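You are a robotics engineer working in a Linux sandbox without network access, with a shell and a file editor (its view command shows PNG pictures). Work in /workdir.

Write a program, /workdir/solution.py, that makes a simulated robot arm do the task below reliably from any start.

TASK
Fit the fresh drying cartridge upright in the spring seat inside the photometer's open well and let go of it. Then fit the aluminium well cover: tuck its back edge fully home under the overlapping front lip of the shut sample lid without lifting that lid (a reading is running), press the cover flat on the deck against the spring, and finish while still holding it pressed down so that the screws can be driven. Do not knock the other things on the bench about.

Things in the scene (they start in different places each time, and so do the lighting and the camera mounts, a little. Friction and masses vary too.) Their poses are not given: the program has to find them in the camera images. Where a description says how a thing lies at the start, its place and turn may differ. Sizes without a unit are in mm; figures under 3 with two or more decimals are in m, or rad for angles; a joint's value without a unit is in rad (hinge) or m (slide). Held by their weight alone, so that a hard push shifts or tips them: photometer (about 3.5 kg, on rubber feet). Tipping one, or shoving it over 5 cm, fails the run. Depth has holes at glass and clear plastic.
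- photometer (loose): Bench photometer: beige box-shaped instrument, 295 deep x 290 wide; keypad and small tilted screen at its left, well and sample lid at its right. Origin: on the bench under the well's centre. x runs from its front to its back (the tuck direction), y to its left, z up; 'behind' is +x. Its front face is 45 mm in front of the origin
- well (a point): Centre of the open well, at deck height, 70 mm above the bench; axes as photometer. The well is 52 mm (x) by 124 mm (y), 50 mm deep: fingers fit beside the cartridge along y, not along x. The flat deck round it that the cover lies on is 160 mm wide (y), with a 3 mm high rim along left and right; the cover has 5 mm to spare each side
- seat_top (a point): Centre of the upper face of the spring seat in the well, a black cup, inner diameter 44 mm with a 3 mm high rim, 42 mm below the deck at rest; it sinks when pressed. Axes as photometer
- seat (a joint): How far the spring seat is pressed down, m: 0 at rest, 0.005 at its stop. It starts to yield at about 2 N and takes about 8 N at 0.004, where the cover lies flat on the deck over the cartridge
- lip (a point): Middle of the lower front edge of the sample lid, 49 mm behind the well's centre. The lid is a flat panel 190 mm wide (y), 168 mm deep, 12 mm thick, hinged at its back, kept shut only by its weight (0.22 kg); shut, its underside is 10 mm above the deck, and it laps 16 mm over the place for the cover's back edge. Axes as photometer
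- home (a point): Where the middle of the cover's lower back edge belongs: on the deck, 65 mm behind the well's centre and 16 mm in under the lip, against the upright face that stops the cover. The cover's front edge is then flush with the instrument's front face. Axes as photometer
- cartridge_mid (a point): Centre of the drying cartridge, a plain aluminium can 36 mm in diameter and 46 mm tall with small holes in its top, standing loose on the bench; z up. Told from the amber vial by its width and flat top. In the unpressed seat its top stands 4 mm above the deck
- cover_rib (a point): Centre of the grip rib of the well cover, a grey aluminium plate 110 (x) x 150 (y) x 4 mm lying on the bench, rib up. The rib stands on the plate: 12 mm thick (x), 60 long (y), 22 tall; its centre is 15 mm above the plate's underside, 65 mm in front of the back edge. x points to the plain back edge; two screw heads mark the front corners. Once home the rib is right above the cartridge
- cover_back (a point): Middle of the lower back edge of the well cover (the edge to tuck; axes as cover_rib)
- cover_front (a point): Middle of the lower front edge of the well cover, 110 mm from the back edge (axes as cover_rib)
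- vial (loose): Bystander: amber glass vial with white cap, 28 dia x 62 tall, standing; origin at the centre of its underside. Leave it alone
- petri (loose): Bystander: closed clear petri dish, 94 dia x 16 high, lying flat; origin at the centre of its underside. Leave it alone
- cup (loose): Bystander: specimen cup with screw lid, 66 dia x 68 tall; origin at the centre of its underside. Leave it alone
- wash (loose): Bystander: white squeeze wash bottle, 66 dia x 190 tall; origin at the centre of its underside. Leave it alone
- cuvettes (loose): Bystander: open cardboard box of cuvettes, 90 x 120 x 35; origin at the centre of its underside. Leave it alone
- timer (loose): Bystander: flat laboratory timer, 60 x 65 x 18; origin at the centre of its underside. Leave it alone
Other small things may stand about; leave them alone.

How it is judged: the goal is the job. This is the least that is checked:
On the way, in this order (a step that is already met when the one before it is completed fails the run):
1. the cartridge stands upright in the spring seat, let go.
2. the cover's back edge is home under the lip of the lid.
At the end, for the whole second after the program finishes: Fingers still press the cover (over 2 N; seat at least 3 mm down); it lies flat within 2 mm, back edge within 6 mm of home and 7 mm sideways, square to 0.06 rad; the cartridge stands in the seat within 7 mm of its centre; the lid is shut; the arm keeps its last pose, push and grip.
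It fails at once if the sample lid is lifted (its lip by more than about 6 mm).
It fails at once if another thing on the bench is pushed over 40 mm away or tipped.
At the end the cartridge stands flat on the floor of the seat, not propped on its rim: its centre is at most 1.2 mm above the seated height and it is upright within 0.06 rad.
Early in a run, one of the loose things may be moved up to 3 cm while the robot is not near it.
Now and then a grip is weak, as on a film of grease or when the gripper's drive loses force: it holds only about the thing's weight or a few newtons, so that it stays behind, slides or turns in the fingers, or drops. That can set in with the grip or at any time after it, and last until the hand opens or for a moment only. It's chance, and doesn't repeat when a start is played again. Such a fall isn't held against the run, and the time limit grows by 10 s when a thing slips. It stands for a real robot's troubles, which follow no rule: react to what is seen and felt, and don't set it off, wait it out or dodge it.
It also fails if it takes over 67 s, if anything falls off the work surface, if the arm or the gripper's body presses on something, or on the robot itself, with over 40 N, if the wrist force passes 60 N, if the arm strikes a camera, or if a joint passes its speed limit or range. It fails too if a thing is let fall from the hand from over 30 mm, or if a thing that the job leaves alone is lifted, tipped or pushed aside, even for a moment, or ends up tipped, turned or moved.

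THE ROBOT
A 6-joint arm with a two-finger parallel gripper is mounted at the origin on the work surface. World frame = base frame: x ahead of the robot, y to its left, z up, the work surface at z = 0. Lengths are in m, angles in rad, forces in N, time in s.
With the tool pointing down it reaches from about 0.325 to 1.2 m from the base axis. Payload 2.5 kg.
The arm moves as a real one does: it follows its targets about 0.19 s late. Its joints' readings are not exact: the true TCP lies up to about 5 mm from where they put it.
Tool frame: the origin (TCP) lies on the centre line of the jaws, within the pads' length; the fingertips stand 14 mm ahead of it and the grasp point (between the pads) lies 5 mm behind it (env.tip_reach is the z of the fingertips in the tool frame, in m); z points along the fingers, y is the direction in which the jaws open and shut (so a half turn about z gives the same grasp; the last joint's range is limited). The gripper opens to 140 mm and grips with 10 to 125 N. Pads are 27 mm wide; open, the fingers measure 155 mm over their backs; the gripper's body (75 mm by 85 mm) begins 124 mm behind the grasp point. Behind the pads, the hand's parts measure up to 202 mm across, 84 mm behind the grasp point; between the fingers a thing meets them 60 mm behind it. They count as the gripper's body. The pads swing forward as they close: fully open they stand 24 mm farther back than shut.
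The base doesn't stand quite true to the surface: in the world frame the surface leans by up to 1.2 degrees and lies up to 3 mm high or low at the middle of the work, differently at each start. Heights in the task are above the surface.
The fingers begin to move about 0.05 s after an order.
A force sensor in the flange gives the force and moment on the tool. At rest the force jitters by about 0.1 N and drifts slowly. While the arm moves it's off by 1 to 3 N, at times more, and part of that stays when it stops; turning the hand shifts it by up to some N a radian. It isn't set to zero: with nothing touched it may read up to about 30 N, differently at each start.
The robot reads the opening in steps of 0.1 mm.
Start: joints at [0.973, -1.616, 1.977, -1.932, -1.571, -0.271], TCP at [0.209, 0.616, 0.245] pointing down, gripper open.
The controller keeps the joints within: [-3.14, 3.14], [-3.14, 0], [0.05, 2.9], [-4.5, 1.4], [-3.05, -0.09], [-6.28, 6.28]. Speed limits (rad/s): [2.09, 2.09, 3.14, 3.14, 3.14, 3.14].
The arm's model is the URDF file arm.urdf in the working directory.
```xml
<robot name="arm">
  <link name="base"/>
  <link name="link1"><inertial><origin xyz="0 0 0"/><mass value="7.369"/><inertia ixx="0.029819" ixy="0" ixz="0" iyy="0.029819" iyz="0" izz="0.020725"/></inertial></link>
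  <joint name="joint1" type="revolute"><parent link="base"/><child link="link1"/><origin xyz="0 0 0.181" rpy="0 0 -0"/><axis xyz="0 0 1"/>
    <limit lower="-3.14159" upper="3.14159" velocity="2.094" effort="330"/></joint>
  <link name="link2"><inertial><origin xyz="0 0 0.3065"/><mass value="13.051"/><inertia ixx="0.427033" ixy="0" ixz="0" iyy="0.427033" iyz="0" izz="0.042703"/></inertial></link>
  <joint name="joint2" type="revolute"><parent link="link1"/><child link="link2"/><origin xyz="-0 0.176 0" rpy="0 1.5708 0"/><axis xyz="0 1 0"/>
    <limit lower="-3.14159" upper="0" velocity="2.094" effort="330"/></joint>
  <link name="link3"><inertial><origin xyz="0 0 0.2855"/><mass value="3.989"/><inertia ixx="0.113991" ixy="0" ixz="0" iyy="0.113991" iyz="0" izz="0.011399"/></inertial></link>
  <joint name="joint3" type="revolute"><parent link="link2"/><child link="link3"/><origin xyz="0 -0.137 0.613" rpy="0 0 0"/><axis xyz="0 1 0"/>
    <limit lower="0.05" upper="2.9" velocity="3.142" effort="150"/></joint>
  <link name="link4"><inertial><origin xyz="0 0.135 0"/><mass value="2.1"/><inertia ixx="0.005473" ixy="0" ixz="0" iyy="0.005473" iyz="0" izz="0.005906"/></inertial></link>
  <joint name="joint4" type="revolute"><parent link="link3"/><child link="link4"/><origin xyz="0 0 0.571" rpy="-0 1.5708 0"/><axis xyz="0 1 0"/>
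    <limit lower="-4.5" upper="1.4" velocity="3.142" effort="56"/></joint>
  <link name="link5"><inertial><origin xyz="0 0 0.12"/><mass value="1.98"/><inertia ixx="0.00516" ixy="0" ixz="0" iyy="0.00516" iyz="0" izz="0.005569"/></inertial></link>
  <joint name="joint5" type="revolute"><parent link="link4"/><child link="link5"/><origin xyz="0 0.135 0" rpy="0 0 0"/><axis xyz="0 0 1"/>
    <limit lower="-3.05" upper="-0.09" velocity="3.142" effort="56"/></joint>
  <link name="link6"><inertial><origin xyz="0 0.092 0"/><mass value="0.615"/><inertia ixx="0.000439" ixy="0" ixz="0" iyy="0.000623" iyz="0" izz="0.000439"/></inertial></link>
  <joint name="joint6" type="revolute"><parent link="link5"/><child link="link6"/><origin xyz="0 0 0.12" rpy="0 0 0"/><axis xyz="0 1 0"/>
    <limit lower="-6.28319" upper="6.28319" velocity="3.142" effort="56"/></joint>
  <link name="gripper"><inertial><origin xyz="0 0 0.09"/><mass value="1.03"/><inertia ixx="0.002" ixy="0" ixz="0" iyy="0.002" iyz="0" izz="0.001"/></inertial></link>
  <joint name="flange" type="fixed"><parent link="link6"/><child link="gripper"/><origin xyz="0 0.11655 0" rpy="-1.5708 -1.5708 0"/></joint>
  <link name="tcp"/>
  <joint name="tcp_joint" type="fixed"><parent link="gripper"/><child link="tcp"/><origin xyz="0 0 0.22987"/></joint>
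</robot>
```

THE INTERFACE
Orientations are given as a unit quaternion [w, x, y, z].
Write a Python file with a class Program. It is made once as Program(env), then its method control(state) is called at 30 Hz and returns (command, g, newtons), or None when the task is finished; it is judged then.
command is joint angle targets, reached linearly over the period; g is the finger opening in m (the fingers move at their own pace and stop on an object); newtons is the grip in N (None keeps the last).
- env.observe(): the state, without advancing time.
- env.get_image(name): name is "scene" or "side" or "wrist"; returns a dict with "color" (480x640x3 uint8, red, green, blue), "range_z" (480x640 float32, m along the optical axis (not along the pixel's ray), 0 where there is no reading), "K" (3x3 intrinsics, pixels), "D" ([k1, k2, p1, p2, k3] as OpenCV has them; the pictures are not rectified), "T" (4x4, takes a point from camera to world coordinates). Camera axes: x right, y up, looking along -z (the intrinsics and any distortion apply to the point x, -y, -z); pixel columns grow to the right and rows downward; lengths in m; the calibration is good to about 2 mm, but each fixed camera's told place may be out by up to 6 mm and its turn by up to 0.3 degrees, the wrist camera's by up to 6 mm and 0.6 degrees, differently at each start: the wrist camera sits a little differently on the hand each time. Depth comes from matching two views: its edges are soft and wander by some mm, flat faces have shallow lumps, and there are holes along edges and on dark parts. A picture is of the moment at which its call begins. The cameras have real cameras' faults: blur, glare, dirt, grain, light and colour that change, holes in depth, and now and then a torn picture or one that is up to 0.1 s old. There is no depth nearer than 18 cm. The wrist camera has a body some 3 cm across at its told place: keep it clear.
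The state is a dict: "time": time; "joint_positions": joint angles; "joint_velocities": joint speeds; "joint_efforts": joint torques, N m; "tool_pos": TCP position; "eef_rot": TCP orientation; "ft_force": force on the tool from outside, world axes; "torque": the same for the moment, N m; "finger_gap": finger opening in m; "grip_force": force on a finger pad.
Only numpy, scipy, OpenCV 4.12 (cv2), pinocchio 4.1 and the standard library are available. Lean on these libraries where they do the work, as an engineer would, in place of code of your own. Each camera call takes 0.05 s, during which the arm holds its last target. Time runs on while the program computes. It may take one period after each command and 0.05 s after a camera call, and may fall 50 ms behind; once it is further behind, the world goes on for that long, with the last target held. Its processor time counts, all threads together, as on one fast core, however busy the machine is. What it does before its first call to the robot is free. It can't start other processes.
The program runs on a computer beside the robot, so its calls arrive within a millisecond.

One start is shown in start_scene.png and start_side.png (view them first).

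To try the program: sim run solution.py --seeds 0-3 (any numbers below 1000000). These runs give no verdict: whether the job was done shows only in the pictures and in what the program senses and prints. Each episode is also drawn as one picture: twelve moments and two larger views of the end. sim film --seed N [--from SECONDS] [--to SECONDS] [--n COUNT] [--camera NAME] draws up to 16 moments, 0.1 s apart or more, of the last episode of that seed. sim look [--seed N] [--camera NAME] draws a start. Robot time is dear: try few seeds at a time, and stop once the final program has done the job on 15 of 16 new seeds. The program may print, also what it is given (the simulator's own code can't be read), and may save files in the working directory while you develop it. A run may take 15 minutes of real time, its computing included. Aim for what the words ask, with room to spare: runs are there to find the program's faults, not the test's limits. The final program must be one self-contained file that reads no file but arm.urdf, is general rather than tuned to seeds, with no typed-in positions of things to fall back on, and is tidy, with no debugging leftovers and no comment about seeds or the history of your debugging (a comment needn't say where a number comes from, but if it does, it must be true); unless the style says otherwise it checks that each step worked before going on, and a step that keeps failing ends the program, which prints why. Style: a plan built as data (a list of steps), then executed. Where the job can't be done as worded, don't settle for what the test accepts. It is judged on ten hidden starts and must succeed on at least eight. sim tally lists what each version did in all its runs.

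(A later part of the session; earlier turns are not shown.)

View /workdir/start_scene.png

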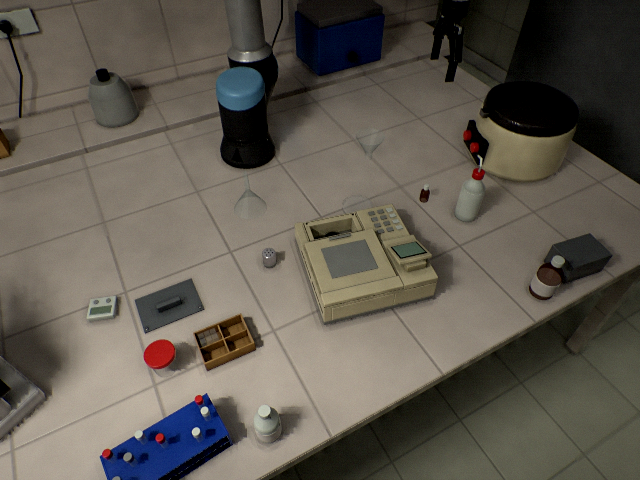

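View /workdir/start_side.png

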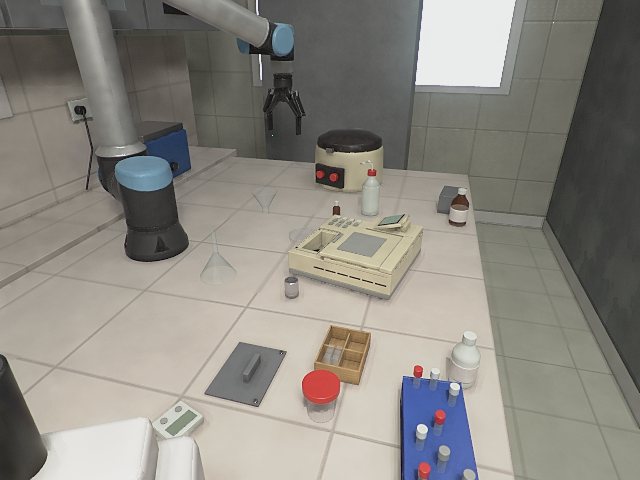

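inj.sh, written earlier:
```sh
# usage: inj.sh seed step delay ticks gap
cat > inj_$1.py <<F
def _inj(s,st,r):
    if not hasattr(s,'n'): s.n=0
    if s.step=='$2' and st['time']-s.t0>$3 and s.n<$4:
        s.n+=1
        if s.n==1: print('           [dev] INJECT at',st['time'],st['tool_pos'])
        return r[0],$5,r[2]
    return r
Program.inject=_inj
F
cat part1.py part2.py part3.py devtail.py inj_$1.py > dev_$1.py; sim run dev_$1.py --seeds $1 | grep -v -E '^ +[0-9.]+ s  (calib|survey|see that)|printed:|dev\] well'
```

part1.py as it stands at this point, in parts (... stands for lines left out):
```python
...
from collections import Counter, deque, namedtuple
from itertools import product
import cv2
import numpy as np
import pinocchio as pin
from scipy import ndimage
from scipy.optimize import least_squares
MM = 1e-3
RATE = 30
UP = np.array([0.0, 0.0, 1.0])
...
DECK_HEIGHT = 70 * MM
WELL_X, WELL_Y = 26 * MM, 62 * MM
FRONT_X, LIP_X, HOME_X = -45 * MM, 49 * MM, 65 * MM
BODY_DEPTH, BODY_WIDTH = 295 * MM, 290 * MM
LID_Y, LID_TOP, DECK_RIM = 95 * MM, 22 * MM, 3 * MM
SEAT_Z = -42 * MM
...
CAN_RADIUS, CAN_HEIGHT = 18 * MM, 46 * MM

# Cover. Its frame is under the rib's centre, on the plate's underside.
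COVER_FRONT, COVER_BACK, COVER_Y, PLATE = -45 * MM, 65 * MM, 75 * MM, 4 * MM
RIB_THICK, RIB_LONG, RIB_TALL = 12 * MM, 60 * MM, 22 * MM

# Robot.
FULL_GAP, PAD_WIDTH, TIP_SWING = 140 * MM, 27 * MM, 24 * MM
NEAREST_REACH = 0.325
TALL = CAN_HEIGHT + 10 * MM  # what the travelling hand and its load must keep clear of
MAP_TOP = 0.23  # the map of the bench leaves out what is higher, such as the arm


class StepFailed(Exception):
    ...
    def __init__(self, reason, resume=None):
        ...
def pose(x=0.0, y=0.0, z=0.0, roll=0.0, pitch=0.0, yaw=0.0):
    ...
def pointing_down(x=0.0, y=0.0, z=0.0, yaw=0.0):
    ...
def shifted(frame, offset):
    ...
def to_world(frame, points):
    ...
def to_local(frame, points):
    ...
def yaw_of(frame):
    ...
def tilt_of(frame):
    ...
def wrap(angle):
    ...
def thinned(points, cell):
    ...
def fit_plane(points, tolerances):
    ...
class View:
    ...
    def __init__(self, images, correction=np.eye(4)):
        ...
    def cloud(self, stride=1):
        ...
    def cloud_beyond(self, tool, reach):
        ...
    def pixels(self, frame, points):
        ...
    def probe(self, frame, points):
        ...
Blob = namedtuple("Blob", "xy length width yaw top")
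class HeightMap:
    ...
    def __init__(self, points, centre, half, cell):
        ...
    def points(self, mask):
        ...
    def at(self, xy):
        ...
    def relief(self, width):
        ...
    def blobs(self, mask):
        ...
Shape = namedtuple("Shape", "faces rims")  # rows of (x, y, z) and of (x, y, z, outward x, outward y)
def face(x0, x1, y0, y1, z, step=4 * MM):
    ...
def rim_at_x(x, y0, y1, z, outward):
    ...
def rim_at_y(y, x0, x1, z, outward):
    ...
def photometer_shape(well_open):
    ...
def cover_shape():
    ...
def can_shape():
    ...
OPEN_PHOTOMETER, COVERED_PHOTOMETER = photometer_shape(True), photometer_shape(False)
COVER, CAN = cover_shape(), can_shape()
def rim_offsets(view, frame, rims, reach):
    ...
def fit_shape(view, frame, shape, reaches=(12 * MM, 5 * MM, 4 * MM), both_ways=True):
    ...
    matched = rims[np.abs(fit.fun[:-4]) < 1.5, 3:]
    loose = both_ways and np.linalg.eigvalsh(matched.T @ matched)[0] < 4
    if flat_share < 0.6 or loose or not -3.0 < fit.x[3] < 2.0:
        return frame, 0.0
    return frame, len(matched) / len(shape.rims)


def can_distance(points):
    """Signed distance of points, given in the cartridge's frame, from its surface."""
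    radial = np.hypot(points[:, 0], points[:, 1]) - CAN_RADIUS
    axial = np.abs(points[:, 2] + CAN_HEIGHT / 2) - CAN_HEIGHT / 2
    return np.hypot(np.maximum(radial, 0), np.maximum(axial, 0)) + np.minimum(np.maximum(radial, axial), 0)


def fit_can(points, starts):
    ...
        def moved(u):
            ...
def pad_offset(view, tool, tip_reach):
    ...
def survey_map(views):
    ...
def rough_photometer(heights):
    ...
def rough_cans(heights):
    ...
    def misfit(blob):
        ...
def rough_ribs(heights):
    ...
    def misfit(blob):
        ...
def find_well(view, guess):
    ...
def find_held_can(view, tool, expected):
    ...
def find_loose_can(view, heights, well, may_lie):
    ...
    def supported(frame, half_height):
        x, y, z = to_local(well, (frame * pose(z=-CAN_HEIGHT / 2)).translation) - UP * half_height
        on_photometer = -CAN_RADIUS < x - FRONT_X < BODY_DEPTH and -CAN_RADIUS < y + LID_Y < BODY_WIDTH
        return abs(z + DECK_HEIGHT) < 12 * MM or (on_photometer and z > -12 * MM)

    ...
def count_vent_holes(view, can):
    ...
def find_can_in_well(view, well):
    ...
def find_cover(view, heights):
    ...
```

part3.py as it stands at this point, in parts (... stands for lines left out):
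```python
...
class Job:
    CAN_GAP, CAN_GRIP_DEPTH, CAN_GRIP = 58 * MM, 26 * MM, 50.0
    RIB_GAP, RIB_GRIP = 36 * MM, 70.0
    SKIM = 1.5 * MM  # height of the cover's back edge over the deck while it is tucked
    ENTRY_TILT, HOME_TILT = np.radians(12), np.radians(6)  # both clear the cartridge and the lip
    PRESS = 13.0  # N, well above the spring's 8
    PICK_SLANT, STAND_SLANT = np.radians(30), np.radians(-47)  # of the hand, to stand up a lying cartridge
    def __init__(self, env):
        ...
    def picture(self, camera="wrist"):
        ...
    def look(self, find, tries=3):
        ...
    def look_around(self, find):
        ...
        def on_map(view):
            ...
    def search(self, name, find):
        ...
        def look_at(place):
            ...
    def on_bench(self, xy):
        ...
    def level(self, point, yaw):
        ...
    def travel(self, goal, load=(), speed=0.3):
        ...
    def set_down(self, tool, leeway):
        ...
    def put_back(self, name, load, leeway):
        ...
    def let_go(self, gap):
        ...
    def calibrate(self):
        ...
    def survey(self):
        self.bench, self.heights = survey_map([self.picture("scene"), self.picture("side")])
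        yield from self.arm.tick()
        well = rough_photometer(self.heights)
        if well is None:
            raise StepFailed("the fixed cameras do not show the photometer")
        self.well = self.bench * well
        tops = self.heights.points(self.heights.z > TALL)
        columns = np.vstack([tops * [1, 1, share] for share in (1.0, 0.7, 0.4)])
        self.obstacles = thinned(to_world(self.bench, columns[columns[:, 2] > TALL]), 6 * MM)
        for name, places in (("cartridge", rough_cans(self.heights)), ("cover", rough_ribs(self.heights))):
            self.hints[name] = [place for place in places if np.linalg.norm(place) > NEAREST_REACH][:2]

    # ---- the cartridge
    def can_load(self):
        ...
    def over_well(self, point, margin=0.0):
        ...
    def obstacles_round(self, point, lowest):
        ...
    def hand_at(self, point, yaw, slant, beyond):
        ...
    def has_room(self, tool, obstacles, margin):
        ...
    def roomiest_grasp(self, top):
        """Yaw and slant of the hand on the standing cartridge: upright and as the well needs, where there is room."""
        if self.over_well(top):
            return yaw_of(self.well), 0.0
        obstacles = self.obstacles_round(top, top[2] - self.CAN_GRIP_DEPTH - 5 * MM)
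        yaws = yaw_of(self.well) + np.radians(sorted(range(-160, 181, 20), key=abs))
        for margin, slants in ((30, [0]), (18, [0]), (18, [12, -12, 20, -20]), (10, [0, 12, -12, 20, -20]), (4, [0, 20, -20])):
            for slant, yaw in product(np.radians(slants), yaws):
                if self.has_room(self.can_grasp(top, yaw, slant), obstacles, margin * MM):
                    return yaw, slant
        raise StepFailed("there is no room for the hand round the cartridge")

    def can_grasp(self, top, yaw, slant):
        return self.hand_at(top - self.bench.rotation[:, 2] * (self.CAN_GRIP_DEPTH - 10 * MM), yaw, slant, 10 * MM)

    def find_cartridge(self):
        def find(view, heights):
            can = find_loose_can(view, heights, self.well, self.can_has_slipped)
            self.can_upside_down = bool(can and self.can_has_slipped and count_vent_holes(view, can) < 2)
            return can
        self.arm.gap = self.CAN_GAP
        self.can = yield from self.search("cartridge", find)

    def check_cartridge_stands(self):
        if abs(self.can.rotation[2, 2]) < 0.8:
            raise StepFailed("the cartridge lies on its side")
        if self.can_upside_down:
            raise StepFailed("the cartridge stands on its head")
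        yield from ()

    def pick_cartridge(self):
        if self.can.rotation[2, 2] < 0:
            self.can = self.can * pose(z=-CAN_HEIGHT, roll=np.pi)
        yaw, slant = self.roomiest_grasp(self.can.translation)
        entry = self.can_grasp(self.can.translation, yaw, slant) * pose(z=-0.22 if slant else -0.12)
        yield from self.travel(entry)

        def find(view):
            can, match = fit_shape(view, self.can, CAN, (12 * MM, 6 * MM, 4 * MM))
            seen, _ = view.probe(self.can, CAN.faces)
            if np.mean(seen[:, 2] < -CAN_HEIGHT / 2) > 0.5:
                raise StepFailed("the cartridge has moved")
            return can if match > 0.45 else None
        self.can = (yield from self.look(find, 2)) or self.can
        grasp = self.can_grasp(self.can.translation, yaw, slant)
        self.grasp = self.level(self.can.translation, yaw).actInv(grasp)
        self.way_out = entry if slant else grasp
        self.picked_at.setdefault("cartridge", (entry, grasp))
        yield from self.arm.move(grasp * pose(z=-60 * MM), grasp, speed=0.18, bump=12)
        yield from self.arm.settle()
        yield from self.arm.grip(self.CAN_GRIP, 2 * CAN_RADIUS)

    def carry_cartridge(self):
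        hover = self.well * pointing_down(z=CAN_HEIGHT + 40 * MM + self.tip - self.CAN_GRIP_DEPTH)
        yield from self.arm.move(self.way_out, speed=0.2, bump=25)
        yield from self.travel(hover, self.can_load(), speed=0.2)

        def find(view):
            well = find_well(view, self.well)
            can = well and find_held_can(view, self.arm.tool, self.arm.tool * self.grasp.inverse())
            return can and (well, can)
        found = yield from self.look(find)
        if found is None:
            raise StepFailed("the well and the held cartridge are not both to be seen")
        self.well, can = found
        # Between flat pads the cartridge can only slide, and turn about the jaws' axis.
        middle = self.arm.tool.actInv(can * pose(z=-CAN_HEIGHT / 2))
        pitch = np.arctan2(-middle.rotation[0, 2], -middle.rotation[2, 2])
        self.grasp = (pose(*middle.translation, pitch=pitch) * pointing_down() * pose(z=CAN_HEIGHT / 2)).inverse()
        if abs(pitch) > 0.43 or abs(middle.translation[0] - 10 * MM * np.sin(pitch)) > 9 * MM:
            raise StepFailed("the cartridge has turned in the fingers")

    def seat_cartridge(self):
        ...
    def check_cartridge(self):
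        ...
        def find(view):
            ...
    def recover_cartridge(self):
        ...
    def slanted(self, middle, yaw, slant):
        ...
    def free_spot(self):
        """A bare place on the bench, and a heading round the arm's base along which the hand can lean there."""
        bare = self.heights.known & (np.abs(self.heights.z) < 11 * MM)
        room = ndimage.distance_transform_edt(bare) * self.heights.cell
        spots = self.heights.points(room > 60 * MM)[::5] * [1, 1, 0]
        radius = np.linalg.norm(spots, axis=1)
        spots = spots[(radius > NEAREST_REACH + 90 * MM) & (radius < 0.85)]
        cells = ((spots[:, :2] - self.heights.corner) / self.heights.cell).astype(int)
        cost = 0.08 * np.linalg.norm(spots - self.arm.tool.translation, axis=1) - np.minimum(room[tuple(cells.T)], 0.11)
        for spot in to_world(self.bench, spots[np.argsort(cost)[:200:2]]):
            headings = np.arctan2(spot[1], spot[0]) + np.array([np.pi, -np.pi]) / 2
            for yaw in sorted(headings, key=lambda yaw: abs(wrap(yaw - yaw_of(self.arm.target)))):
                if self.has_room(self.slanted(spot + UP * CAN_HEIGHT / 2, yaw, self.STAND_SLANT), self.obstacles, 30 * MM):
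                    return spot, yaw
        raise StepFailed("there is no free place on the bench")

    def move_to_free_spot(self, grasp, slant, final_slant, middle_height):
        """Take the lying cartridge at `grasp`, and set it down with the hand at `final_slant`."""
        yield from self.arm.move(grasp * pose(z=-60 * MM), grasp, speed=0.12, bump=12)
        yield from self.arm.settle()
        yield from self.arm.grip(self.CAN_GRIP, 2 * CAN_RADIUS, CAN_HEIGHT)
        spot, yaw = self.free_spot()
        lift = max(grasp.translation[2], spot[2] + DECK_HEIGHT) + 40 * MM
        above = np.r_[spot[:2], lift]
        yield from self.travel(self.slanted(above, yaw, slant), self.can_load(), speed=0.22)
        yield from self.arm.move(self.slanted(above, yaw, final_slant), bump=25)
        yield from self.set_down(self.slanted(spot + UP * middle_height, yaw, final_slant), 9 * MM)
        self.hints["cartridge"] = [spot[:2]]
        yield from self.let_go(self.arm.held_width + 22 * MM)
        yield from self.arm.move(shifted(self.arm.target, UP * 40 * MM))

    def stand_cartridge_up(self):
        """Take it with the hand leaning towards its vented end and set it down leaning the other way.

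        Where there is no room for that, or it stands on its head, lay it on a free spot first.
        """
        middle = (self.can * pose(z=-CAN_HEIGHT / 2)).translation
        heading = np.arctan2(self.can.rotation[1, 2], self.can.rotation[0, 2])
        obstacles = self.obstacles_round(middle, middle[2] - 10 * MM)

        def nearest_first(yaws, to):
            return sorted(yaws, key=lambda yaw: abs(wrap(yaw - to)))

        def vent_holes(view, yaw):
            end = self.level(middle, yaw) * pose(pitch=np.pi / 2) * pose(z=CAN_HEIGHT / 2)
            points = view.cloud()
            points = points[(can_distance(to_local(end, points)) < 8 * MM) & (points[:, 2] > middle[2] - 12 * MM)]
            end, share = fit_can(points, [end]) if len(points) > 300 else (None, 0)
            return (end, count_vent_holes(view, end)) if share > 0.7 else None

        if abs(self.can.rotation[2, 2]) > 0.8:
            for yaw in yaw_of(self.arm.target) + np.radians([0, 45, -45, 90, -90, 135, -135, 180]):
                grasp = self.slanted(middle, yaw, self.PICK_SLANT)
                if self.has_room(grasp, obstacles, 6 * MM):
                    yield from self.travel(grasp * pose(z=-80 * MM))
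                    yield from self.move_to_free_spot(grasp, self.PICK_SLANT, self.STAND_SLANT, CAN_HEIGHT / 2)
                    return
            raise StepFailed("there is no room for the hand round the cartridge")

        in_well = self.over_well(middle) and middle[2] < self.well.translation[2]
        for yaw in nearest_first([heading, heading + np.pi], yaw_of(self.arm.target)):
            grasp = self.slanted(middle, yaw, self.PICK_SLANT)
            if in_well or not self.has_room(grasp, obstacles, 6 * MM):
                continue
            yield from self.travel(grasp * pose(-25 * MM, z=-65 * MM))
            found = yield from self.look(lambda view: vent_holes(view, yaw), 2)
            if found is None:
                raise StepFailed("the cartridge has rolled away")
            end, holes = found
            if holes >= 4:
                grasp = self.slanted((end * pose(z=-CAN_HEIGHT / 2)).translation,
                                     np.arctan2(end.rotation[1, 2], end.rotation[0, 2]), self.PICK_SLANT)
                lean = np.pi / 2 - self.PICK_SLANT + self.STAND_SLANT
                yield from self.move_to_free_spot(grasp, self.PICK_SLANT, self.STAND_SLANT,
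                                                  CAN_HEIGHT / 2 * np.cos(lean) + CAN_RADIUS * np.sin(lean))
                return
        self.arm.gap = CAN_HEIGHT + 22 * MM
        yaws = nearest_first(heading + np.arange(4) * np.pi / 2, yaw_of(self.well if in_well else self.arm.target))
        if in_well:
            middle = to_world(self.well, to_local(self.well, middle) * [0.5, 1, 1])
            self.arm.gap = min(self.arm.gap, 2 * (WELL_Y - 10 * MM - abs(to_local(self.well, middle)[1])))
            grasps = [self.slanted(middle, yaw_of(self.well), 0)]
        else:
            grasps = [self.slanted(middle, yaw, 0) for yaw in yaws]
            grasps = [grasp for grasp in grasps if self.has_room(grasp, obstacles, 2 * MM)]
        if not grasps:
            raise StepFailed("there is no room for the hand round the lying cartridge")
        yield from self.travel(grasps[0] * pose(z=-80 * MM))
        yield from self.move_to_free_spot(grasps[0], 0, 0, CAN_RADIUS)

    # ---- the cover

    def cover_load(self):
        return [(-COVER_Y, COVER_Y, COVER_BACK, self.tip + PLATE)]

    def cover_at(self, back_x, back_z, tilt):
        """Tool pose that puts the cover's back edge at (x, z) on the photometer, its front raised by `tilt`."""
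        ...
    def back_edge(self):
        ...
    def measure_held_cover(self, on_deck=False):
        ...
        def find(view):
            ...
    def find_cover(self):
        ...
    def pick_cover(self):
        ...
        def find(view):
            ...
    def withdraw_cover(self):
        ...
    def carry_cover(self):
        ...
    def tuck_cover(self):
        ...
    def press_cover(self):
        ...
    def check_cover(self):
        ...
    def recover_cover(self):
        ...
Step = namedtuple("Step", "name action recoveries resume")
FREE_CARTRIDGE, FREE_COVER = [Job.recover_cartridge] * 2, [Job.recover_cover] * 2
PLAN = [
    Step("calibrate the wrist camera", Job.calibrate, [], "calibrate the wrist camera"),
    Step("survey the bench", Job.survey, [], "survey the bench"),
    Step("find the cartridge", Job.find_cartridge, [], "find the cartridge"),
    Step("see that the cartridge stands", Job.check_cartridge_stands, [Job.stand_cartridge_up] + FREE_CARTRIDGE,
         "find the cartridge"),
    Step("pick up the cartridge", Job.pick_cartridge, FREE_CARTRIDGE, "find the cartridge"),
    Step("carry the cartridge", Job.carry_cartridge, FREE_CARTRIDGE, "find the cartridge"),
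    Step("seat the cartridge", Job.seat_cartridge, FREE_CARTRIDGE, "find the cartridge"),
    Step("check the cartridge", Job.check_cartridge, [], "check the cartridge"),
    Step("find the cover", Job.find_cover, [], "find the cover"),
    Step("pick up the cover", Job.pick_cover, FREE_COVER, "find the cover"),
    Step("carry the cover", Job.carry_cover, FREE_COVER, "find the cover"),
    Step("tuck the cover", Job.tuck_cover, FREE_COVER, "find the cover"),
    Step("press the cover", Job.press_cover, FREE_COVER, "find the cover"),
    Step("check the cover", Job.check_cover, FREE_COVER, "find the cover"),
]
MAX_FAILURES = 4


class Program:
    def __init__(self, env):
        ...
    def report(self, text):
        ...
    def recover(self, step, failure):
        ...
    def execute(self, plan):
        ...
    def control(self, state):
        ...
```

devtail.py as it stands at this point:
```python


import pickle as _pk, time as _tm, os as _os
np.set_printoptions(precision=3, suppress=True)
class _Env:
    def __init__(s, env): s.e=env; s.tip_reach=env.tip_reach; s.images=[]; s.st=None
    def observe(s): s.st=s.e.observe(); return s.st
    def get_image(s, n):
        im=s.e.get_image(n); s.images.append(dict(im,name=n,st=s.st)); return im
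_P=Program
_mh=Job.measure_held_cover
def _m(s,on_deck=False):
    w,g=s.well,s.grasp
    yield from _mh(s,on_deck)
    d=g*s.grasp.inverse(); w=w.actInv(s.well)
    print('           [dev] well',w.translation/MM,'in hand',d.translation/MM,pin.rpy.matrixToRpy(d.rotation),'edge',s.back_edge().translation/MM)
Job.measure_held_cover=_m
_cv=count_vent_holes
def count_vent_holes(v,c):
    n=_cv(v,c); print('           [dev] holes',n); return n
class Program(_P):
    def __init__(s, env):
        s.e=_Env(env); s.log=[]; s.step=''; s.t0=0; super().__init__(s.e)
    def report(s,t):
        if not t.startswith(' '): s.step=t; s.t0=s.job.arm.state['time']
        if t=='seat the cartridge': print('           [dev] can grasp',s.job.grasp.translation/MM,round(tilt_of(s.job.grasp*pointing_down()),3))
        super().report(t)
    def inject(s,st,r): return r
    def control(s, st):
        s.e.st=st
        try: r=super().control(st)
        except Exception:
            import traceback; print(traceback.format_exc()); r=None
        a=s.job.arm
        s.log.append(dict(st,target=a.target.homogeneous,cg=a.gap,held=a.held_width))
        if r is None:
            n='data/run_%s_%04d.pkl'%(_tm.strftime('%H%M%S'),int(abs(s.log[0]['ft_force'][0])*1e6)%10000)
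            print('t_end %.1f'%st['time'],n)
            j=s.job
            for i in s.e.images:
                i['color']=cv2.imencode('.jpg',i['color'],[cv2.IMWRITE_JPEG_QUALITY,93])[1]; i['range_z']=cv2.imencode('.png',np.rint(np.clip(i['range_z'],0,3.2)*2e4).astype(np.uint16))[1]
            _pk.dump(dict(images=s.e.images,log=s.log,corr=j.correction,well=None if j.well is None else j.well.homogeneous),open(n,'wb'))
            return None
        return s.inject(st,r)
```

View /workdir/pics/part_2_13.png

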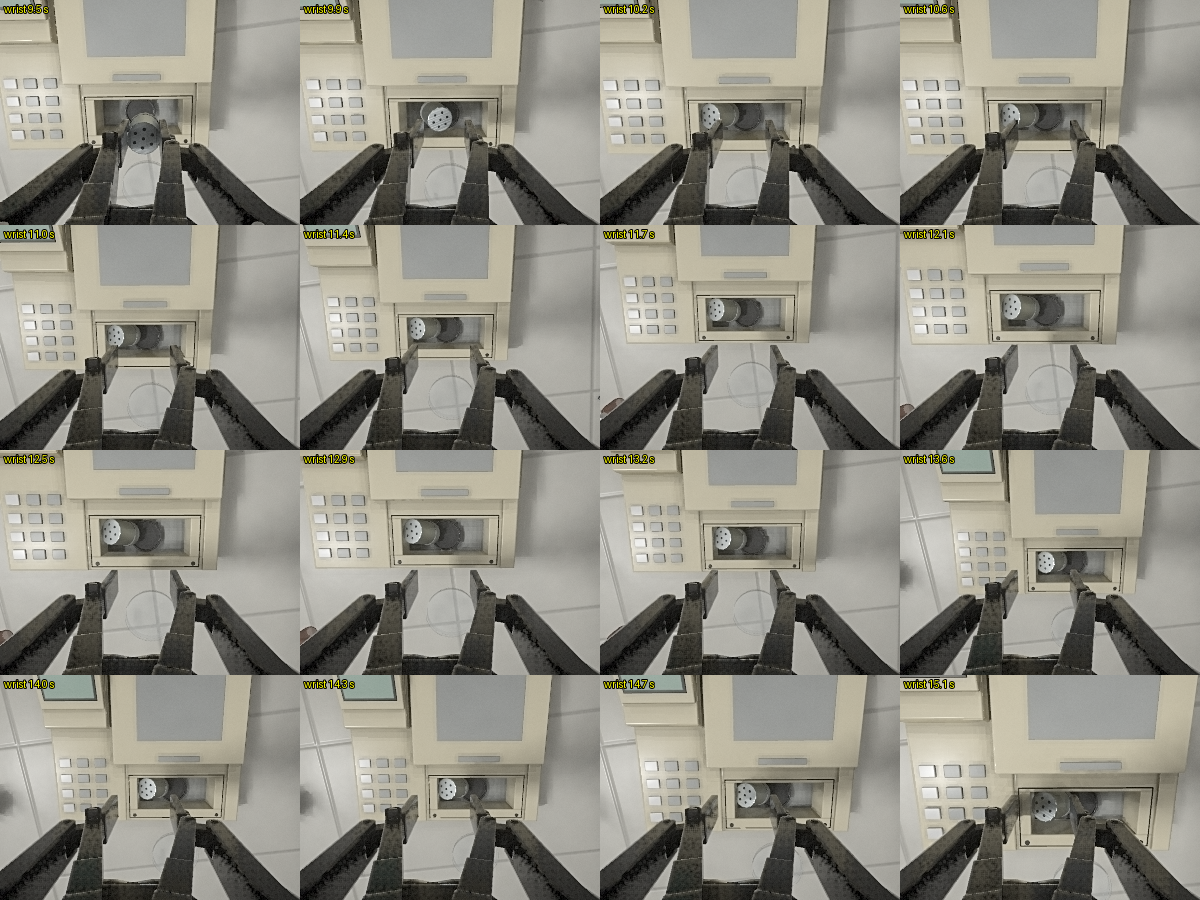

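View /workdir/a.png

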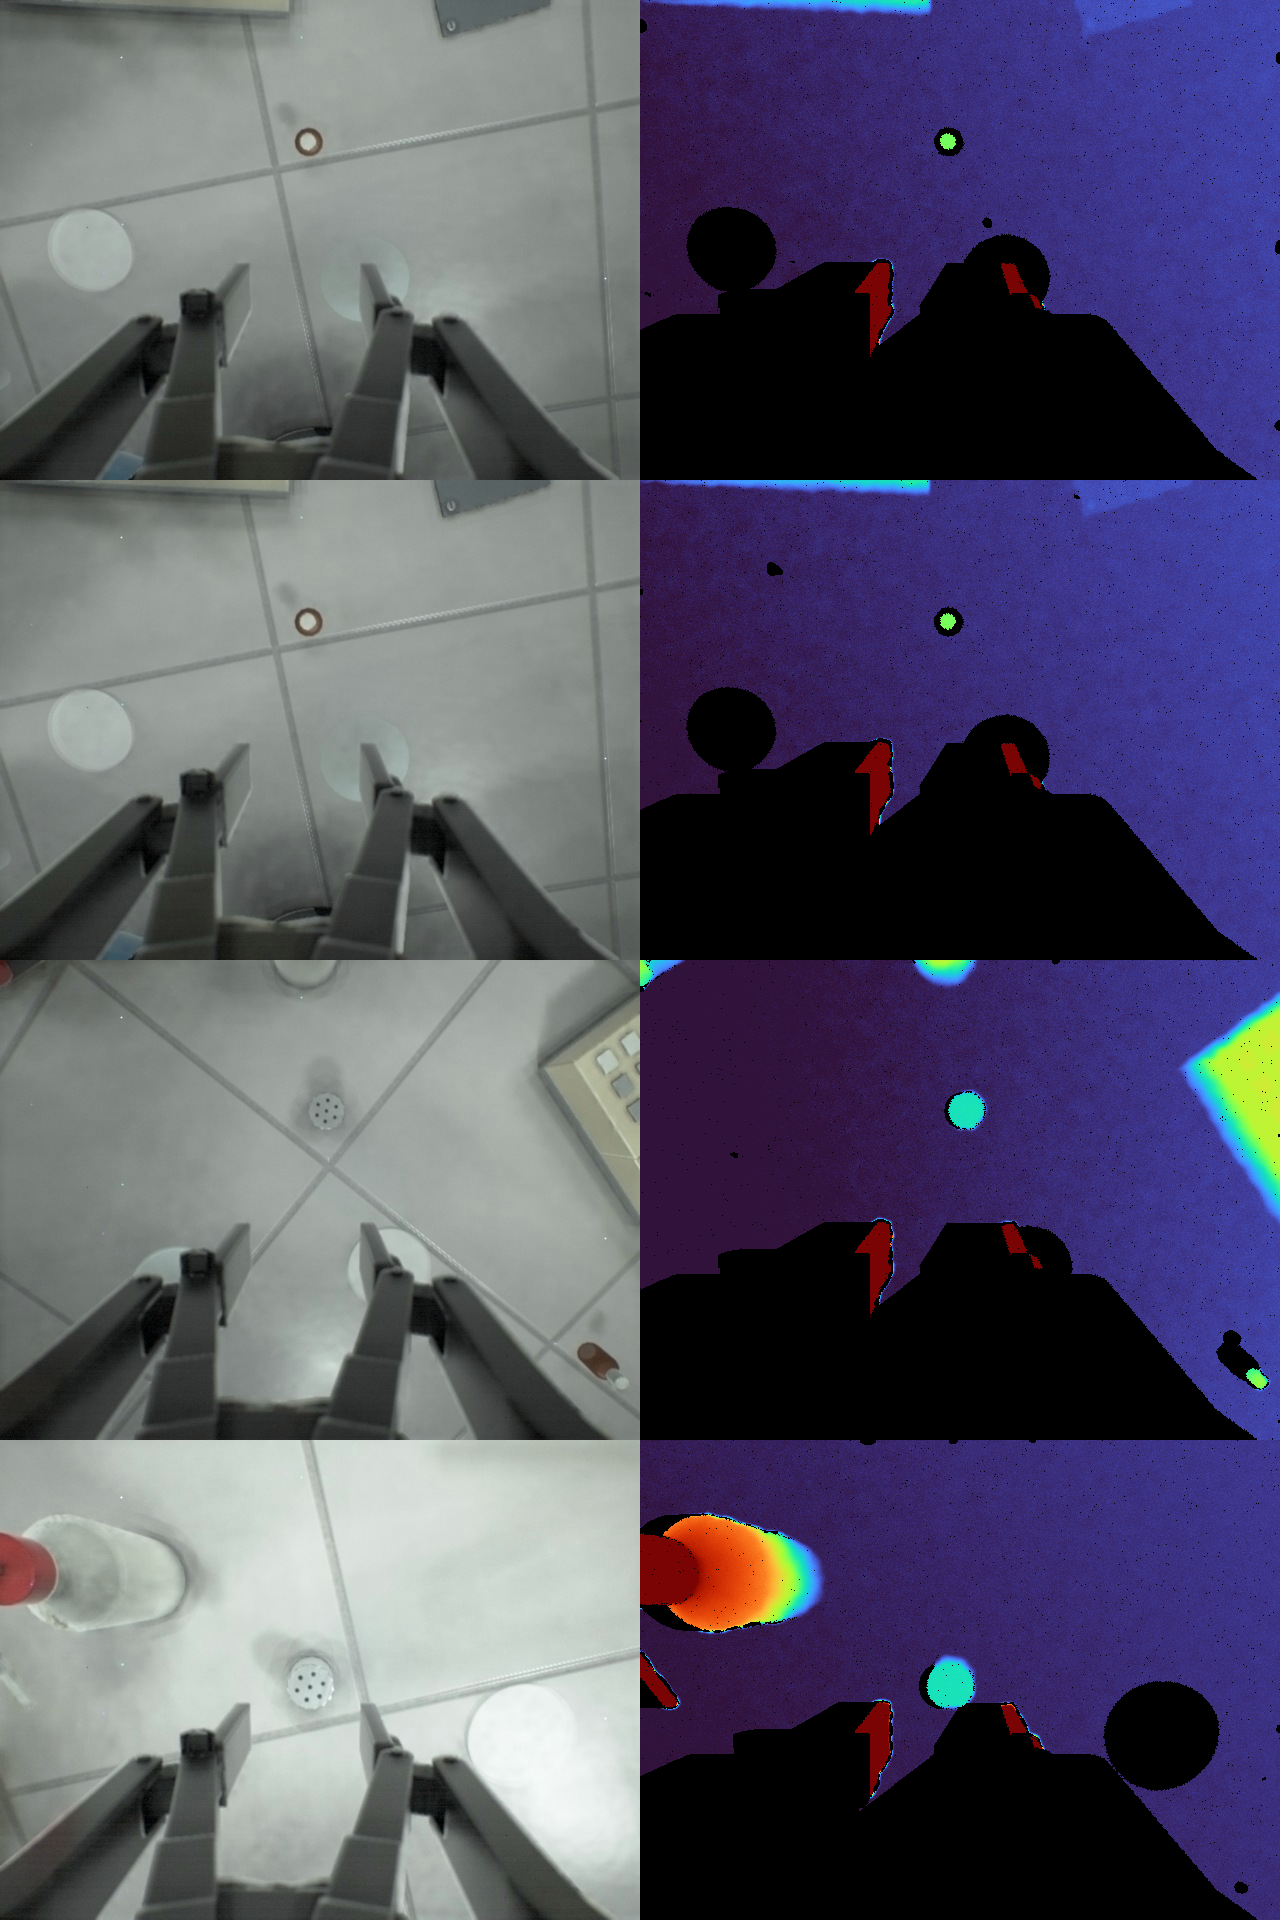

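```bash
cd /workdir; python3 - <<'E'
def rep(a,b):
    global s
    assert s.count(a)==1,(s.count(a),a); s=s.replace(a,b)
def between(a,b,new):
    global s
    i=s.index(a); j=s.index(b,i); s=s[:i]+new+s[j:]
s=open('part1.py').read()
rep("FULL_GAP, PAD_WIDTH, TIP_SWING = 140 * MM, 27 * MM, 24 * MM","FULL_GAP, PAD_WIDTH, PAD_THICK, TIP_SWING = 140 * MM, 27 * MM, 7.5 * MM, 24 * MM")
open('part1.py','w').write(s)
s=open('part3.py').read()
rep('''        if self.over_well(top):
            return yaw_of(self.well), 0.0
''','')
rep('''    def find_cartridge(self):''','''    def in_well(self):
        middle = can_middle(self.can)
        return self.over_well(middle) and to_local(self.well, middle)[2] < 0

    def grasp_in_well(self, tips_z):
        """Set the fingers to pass between the cartridge and the well's ends; returns the tool's pose."""
        can = self.well.actInv(self.can)
        x, y, _ = can_middle(can)
        along = abs(can.rotation[1, 2])
        half_width = CAN_HEIGHT / 2 * along + CAN_RADIUS * np.sqrt(max(0, 1 - along ** 2))
        spare = min(WELL_Y - 1.5 * MM - PAD_THICK - abs(y) - half_width, 10 * MM)
        if spare < 1.5 * MM:
            raise StepFailed("the cartridge is lodged at the end of the well, where no finger fits behind it")
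        self.arm.gap = 2 * (half_width + spare)
        return self.well * pointing_down(np.clip(x, -8 * MM, 8 * MM), y, max(tips_z, SEAT_Z + 6 * MM) + self.tip)

    def find_cartridge(self):''')
between('    def pick_cartridge','    def carry_cartridge','''    def approach_cartridge(self):
        """Come near the cartridge standing in the open and look again; returns the grasp."""
        yaw, slant = self.roomiest_grasp(self.can.translation)
        entry = self.can_grasp(self.can.translation, yaw, slant) * pose(z=-0.22 if slant else -0.12)
        yield from self.travel(entry)

        def find(view):
            seen, _ = view.probe(self.can, CAN.faces)
            if np.mean(seen[:, 2] < -CAN_HEIGHT / 2) > 0.4:
                raise StepFailed("the cartridge has moved")
            can, match = fit_shape(view, self.can, CAN, (12 * MM, 6 * MM, 4 * MM))
            return can if match > 0.45 else None
        self.can = (yield from self.look(find, 2)) or self.can
        grasp = self.can_grasp(self.can.translation, yaw, slant)
        self.grasp = self.level(self.can.translation, yaw).actInv(grasp)
        self.way_out = entry if slant else grasp
        self.picked_at.setdefault("cartridge", (entry, grasp))
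        return grasp

    def pick_cartridge(self):
        if self.can.rotation[2, 2] < 0:
            self.can = self.can * pose(z=-CAN_HEIGHT, roll=np.pi)
        if self.in_well():
            self.grasp = pointing_down(z=self.tip - self.CAN_GRIP_DEPTH)
            self.way_out = grasp = self.grasp_in_well(self.well.actInv(self.can).translation[2] - self.CAN_GRIP_DEPTH)
            yield from self.travel(grasp * pose(z=-60 * MM))
        else:
            grasp = yield from self.approach_cartridge()
        yield from self.close_on_cartridge(grasp, 2 * CAN_RADIUS)

    def close_on_cartridge(self, grasp, *widths):
        yield from self.arm.move(grasp * pose(z=-60 * MM), grasp, speed=0.04 if self.in_well() else 0.15, bump=12)
        yield from self.arm.settle()
        yield from self.arm.grip(self.CAN_GRIP, *widths)

''')
rep('''        yield from self.arm.move(grasp * pose(z=-60 * MM), grasp, speed=0.12, bump=12)
        yield from self.arm.settle()
        yield from self.arm.grip(self.CAN_GRIP, 2 * CAN_RADIUS, CAN_HEIGHT)
''','''        yield from self.close_on_cartridge(grasp, 2 * CAN_RADIUS, CAN_HEIGHT)
''')
between('    def stand_cartridge_up','    # ---- the cover','''    def nearest_first(self, yaws):
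        return sorted(yaws, key=lambda yaw: abs(wrap(yaw - yaw_of(self.arm.target))))

    def lay_on_free_spot(self, middle, yaws, slant, final_slant, obstacles):
        for yaw in self.nearest_first(yaws):
            grasp = self.slanted(middle, yaw, slant)
            if self.has_room(grasp, obstacles, 3 * MM):
                yield from self.travel(grasp * pose(z=-80 * MM))
                return (yield from self.move_to_free_spot(grasp, slant, final_slant, CAN_HEIGHT / 2))
        raise StepFailed("there is no room for the hand round the fallen cartridge")

    def stand_cartridge_up(self):
        """Take it with the hand leaning towards its vented end and set it down leaning the other way.

        Where there is no room for that, or it stands on its head, only lay it on a free spot.
        """
        middle, heading = can_middle(self.can), can_heading(self.can)
        if self.in_well():
            grasp = self.grasp_in_well(to_local(self.well, middle)[2] - 6 * MM)
            yield from self.travel(grasp * pose(z=-80 * MM))
            return (yield from self.move_to_free_spot(grasp, 0, 0, CAN_RADIUS))
        obstacles = self.obstacles_round(middle, middle[2] - 10 * MM)
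        if abs(self.can.rotation[2, 2]) > 0.8:
            yaws = np.arange(8) * np.pi / 4
            return (yield from self.lay_on_free_spot(middle, yaws, self.PICK_SLANT, self.STAND_SLANT, obstacles))

        def end_and_holes(view, yaw):
            end = self.level(middle, yaw) * pose(pitch=np.pi / 2) * pose(z=CAN_HEIGHT / 2)
            points = view.cloud()
            points = points[(can_distance(to_local(end, points)) < 8 * MM) & (points[:, 2] > middle[2] - 12 * MM)]
            end, share = fit_can(points, [end]) if len(points) > 300 else (None, 0)
            return (end, count_vent_holes(view, end)) if share > 0.7 else None

        for yaw in self.nearest_first([heading, heading + np.pi]):
            grasp = self.slanted(middle, yaw, self.PICK_SLANT)
            if not self.has_room(grasp, obstacles, 6 * MM):
                continue
            yield from self.travel(grasp * pose(-25 * MM, z=-65 * MM))
            found = yield from self.look(lambda view: end_and_holes(view, yaw), 2)
            if found is None:
                raise StepFailed("the cartridge has rolled away")
            end, holes = found
            if holes >= 4:
                lean = np.pi / 2 - self.PICK_SLANT + self.STAND_SLANT
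                return (yield from self.move_to_free_spot(
                    self.slanted(can_middle(end), can_heading(end), self.PICK_SLANT), self.PICK_SLANT, self.STAND_SLANT,
                    CAN_HEIGHT / 2 * np.cos(lean) + CAN_RADIUS * np.sin(lean)))
        self.arm.gap = CAN_HEIGHT + 16 * MM
        yield from self.lay_on_free_spot(middle, heading + np.arange(4) * np.pi / 2, 0, 0, obstacles)

''')
rep('''            for yaw in sorted(headings, key=lambda yaw: abs(wrap(yaw - yaw_of(self.arm.target)))):''','''            for yaw in self.nearest_first(headings):''')
rep('''            self.hints[name] = [place for place in places if np.linalg.norm(place) > NEAREST_REACH][:2]
''','''            self.hints[name] = [place for place in places if np.linalg.norm(place) > NEAREST_REACH][:2]
        self.hints["cartridge"].sort(key=lambda place: np.linalg.norm(place - self.arm.target.translation[:2]))
''')
rep("return [(-COVER_Y, COVER_Y, COVER_BACK, self.tip + PLATE)]","return [(-COVER_Y, COVER_Y, COVER_BACK, self.tip + PLATE + 8 * MM)]  # it may slide down")
open('part3.py','w').write(s)
s=open('part1.py').read()
rep('''def can_distance(''','''def can_middle(can):
    return (can * pose(z=-CAN_HEIGHT / 2)).translation


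def can_heading(can):
    return np.arctan2(can.rotation[1, 2], can.rotation[0, 2])


def can_distance(''')
rep("to_local(well, (frame * pose(z=-CAN_HEIGHT / 2)).translation)","to_local(well, can_middle(frame))")
open('part1.py','w').write(s)
E
cat > inj_f.py <<'E'
_cc=Job.check_cover; _n=[0]
def _c(s):
    if not _n[0]:
        _n[0]=1; raise StepFailed("INJECTED failure at home")
    yield from _cc(s)
PLAN[-1]=PLAN[-1]._replace(action=_c)
E
cat part1.py part2.py part3.py devtail.py inj_f.py > dev_f.py
(sim run dev_f.py --seeds 14 > o4 & bash inj.sh 15 "tuck the cover" 0.05 8 0.03 > o1 &  bash inj.sh 16 "carry the cover" 1.5 2 0.013 > o2 & bash inj.sh 17 "seat the cartridge" 0.75 8 0.05 > o3 & wait); cat o4 o1 o2 o3
```

```text
seed 14: stopped at 77.00 s: out of time (77.0 s, 0.23 s of it while the program computed)
  peaks (forces smoothed over 0.04 s; joint_speed as a share of its limit): {'wrist_N': 17.01, 'joint_speed': 0.68}
  printed:
      0.0 s  calibrate the wrist camera
      0.2 s  survey the bench
      0.7 s  find the cartridge
      2.9 s  see that the cartridge stands
      2.9 s  pick up the cartridge
      6.6 s  carry the cartridge
               [dev] can grasp [  0.273  -0.067 -11.339] 0.01
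      9.8 s  seat the cartridge
     13.6 s  check the cartridge
             cartridge 1.6 mm off centre, -0.1 mm high, leaning 0.009 rad
     15.1 s  find the cover
     17.3 s  pick up the cover
     24.4 s  carry the cover
     24.6 s    failed: the grip has gone weak
     26.6 s  find the cover
     30.4 s  pick up the cover
     37.6 s  carry the cover
     37.7 s    failed: the grip has gone weak
     39.6 s  find the cover
     43.5 s  pick up the cover
     50.6 s  carry the cover
               [dev] well [-3.115  0.723 -0.51 ] in hand [-0.717 -0.786 -0.156] [ 0.001  0.003 -0.001] edge [34.264 -1.937 46.148]
     53.3 s  tuck the cover
               [dev] well [ 1.224 -1.441 -0.647] in hand [0.834 0.385 0.06 ] [-0.001  0.     0.003] edge [37.524  2.18   6.115]
               [dev] well [-0.183 -0.332  1.334] in hand [ 0.166  0.269 -0.054] [ 0.001 -0.001 -0.001] edge [66.152  0.841  0.47 ]
     58.1 s  press the cover
     60.8 s  check the cover
     60.8 s    failed: INJECTED failure at home
     66.1 s  find the cover
     70.9 s  pick up the cover
     77.0 s  carry the cover
seed 14 drawn, picture: /workdir/pics/film_25_14.png
1 run
seed 15: ran (49.8 s, 0.53 s of it while the program computed)
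  peaks (forces smoothed over 0.04 s; joint_speed as a share of its limit): {'wrist_N': 21.37, 'joint_speed': 0.63}
      0.7 s  find the cartridge
      5.0 s  pick up the cartridge
      8.7 s  carry the cartridge
               [dev] can grasp [ -0.824  -0.042 -10.554] 0.008
     11.1 s  seat the cartridge
     15.3 s  check the cartridge
             cartridge 1.6 mm off centre, -0.1 mm high, leaning 0.003 rad
     16.7 s  find the cover
     19.0 s  pick up the cover
     25.5 s  carry the cover
     28.2 s  tuck the cover
               [dev] INJECT at 28.2417 [0.613 0.054 0.134]
     28.7 s    failed: the thing slipped out of the fingers
     29.7 s  find the cover
     31.9 s  pick up the cover
     37.2 s  carry the cover
     38.6 s  tuck the cover
     43.4 s  press the cover
             the cover has slipped in the fingers; putting the fingertips back on the plate
     47.4 s  check the cover
             cover -0.5 mm short of home, 1.8 mm aside, turned 0.010 rad, -0.1 mm over the deck, push 20 N
     48.2 s  Done: the cover is home and held down.
    t_end 48.2 data/run_080239_1578.pkl
seed 15 drawn, picture: /workdir/pics/film_24_15.png
1 run
seed 16: ran (38.79 s, 0.47 s of it while the program computed)
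  peaks (forces smoothed over 0.04 s; joint_speed as a share of its limit): {'wrist_N': 38.8, 'joint_speed': 0.7}
      0.7 s  find the cartridge
      4.3 s  pick up the cartridge
      7.9 s  carry the cartridge
               [dev] can grasp [  0.748   0.526 -10.918] 0.004
     10.4 s  seat the cartridge
     14.2 s  check the cartridge
             cartridge 1.5 mm off centre, -0.1 mm high, leaning 0.008 rad
     15.6 s  find the cover
     18.3 s  pick up the cover
     23.6 s  carry the cover
               [dev] INJECT at 25.125 [ 0.516 -0.36   0.139]
     27.3 s  tuck the cover
     32.0 s  press the cover
             the cover has slipped in the fingers; putting the fingertips back on the plate
     36.5 s  check the cover
             cover 0.4 mm short of home, 1.0 mm aside, turned -0.003 rad, -0.1 mm over the deck, push 27 N
     37.3 s  Done: the cover is home and held down.
    t_end 37.3 data/run_080218_8492.pkl
seed 16 drawn, picture: /workdir/pics/film_26_16.png
1 run
seed 17: stopped at 11.39 s: the force at the wrist passed 60 N (11.39 s, 0.32 s of it while the program computed)
  peaks (forces smoothed over 0.04 s; joint_speed as a share of its limit): {'wrist_N': 60.19, 'joint_speed': 0.54}
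      0.7 s  find the cartridge
      2.9 s  pick up the cartridge
      6.9 s  carry the cartridge
               [dev] can grasp [  0.759  -0.126 -10.981] 0.002
     10.1 s  seat the cartridge
               [dev] INJECT at 10.8167 [0.606 0.043 0.136]
     11.2 s    failed: the thing slipped out of the fingers
seed 17 drawn, picture: /workdir/pics/film_23_17.png
1 run
```

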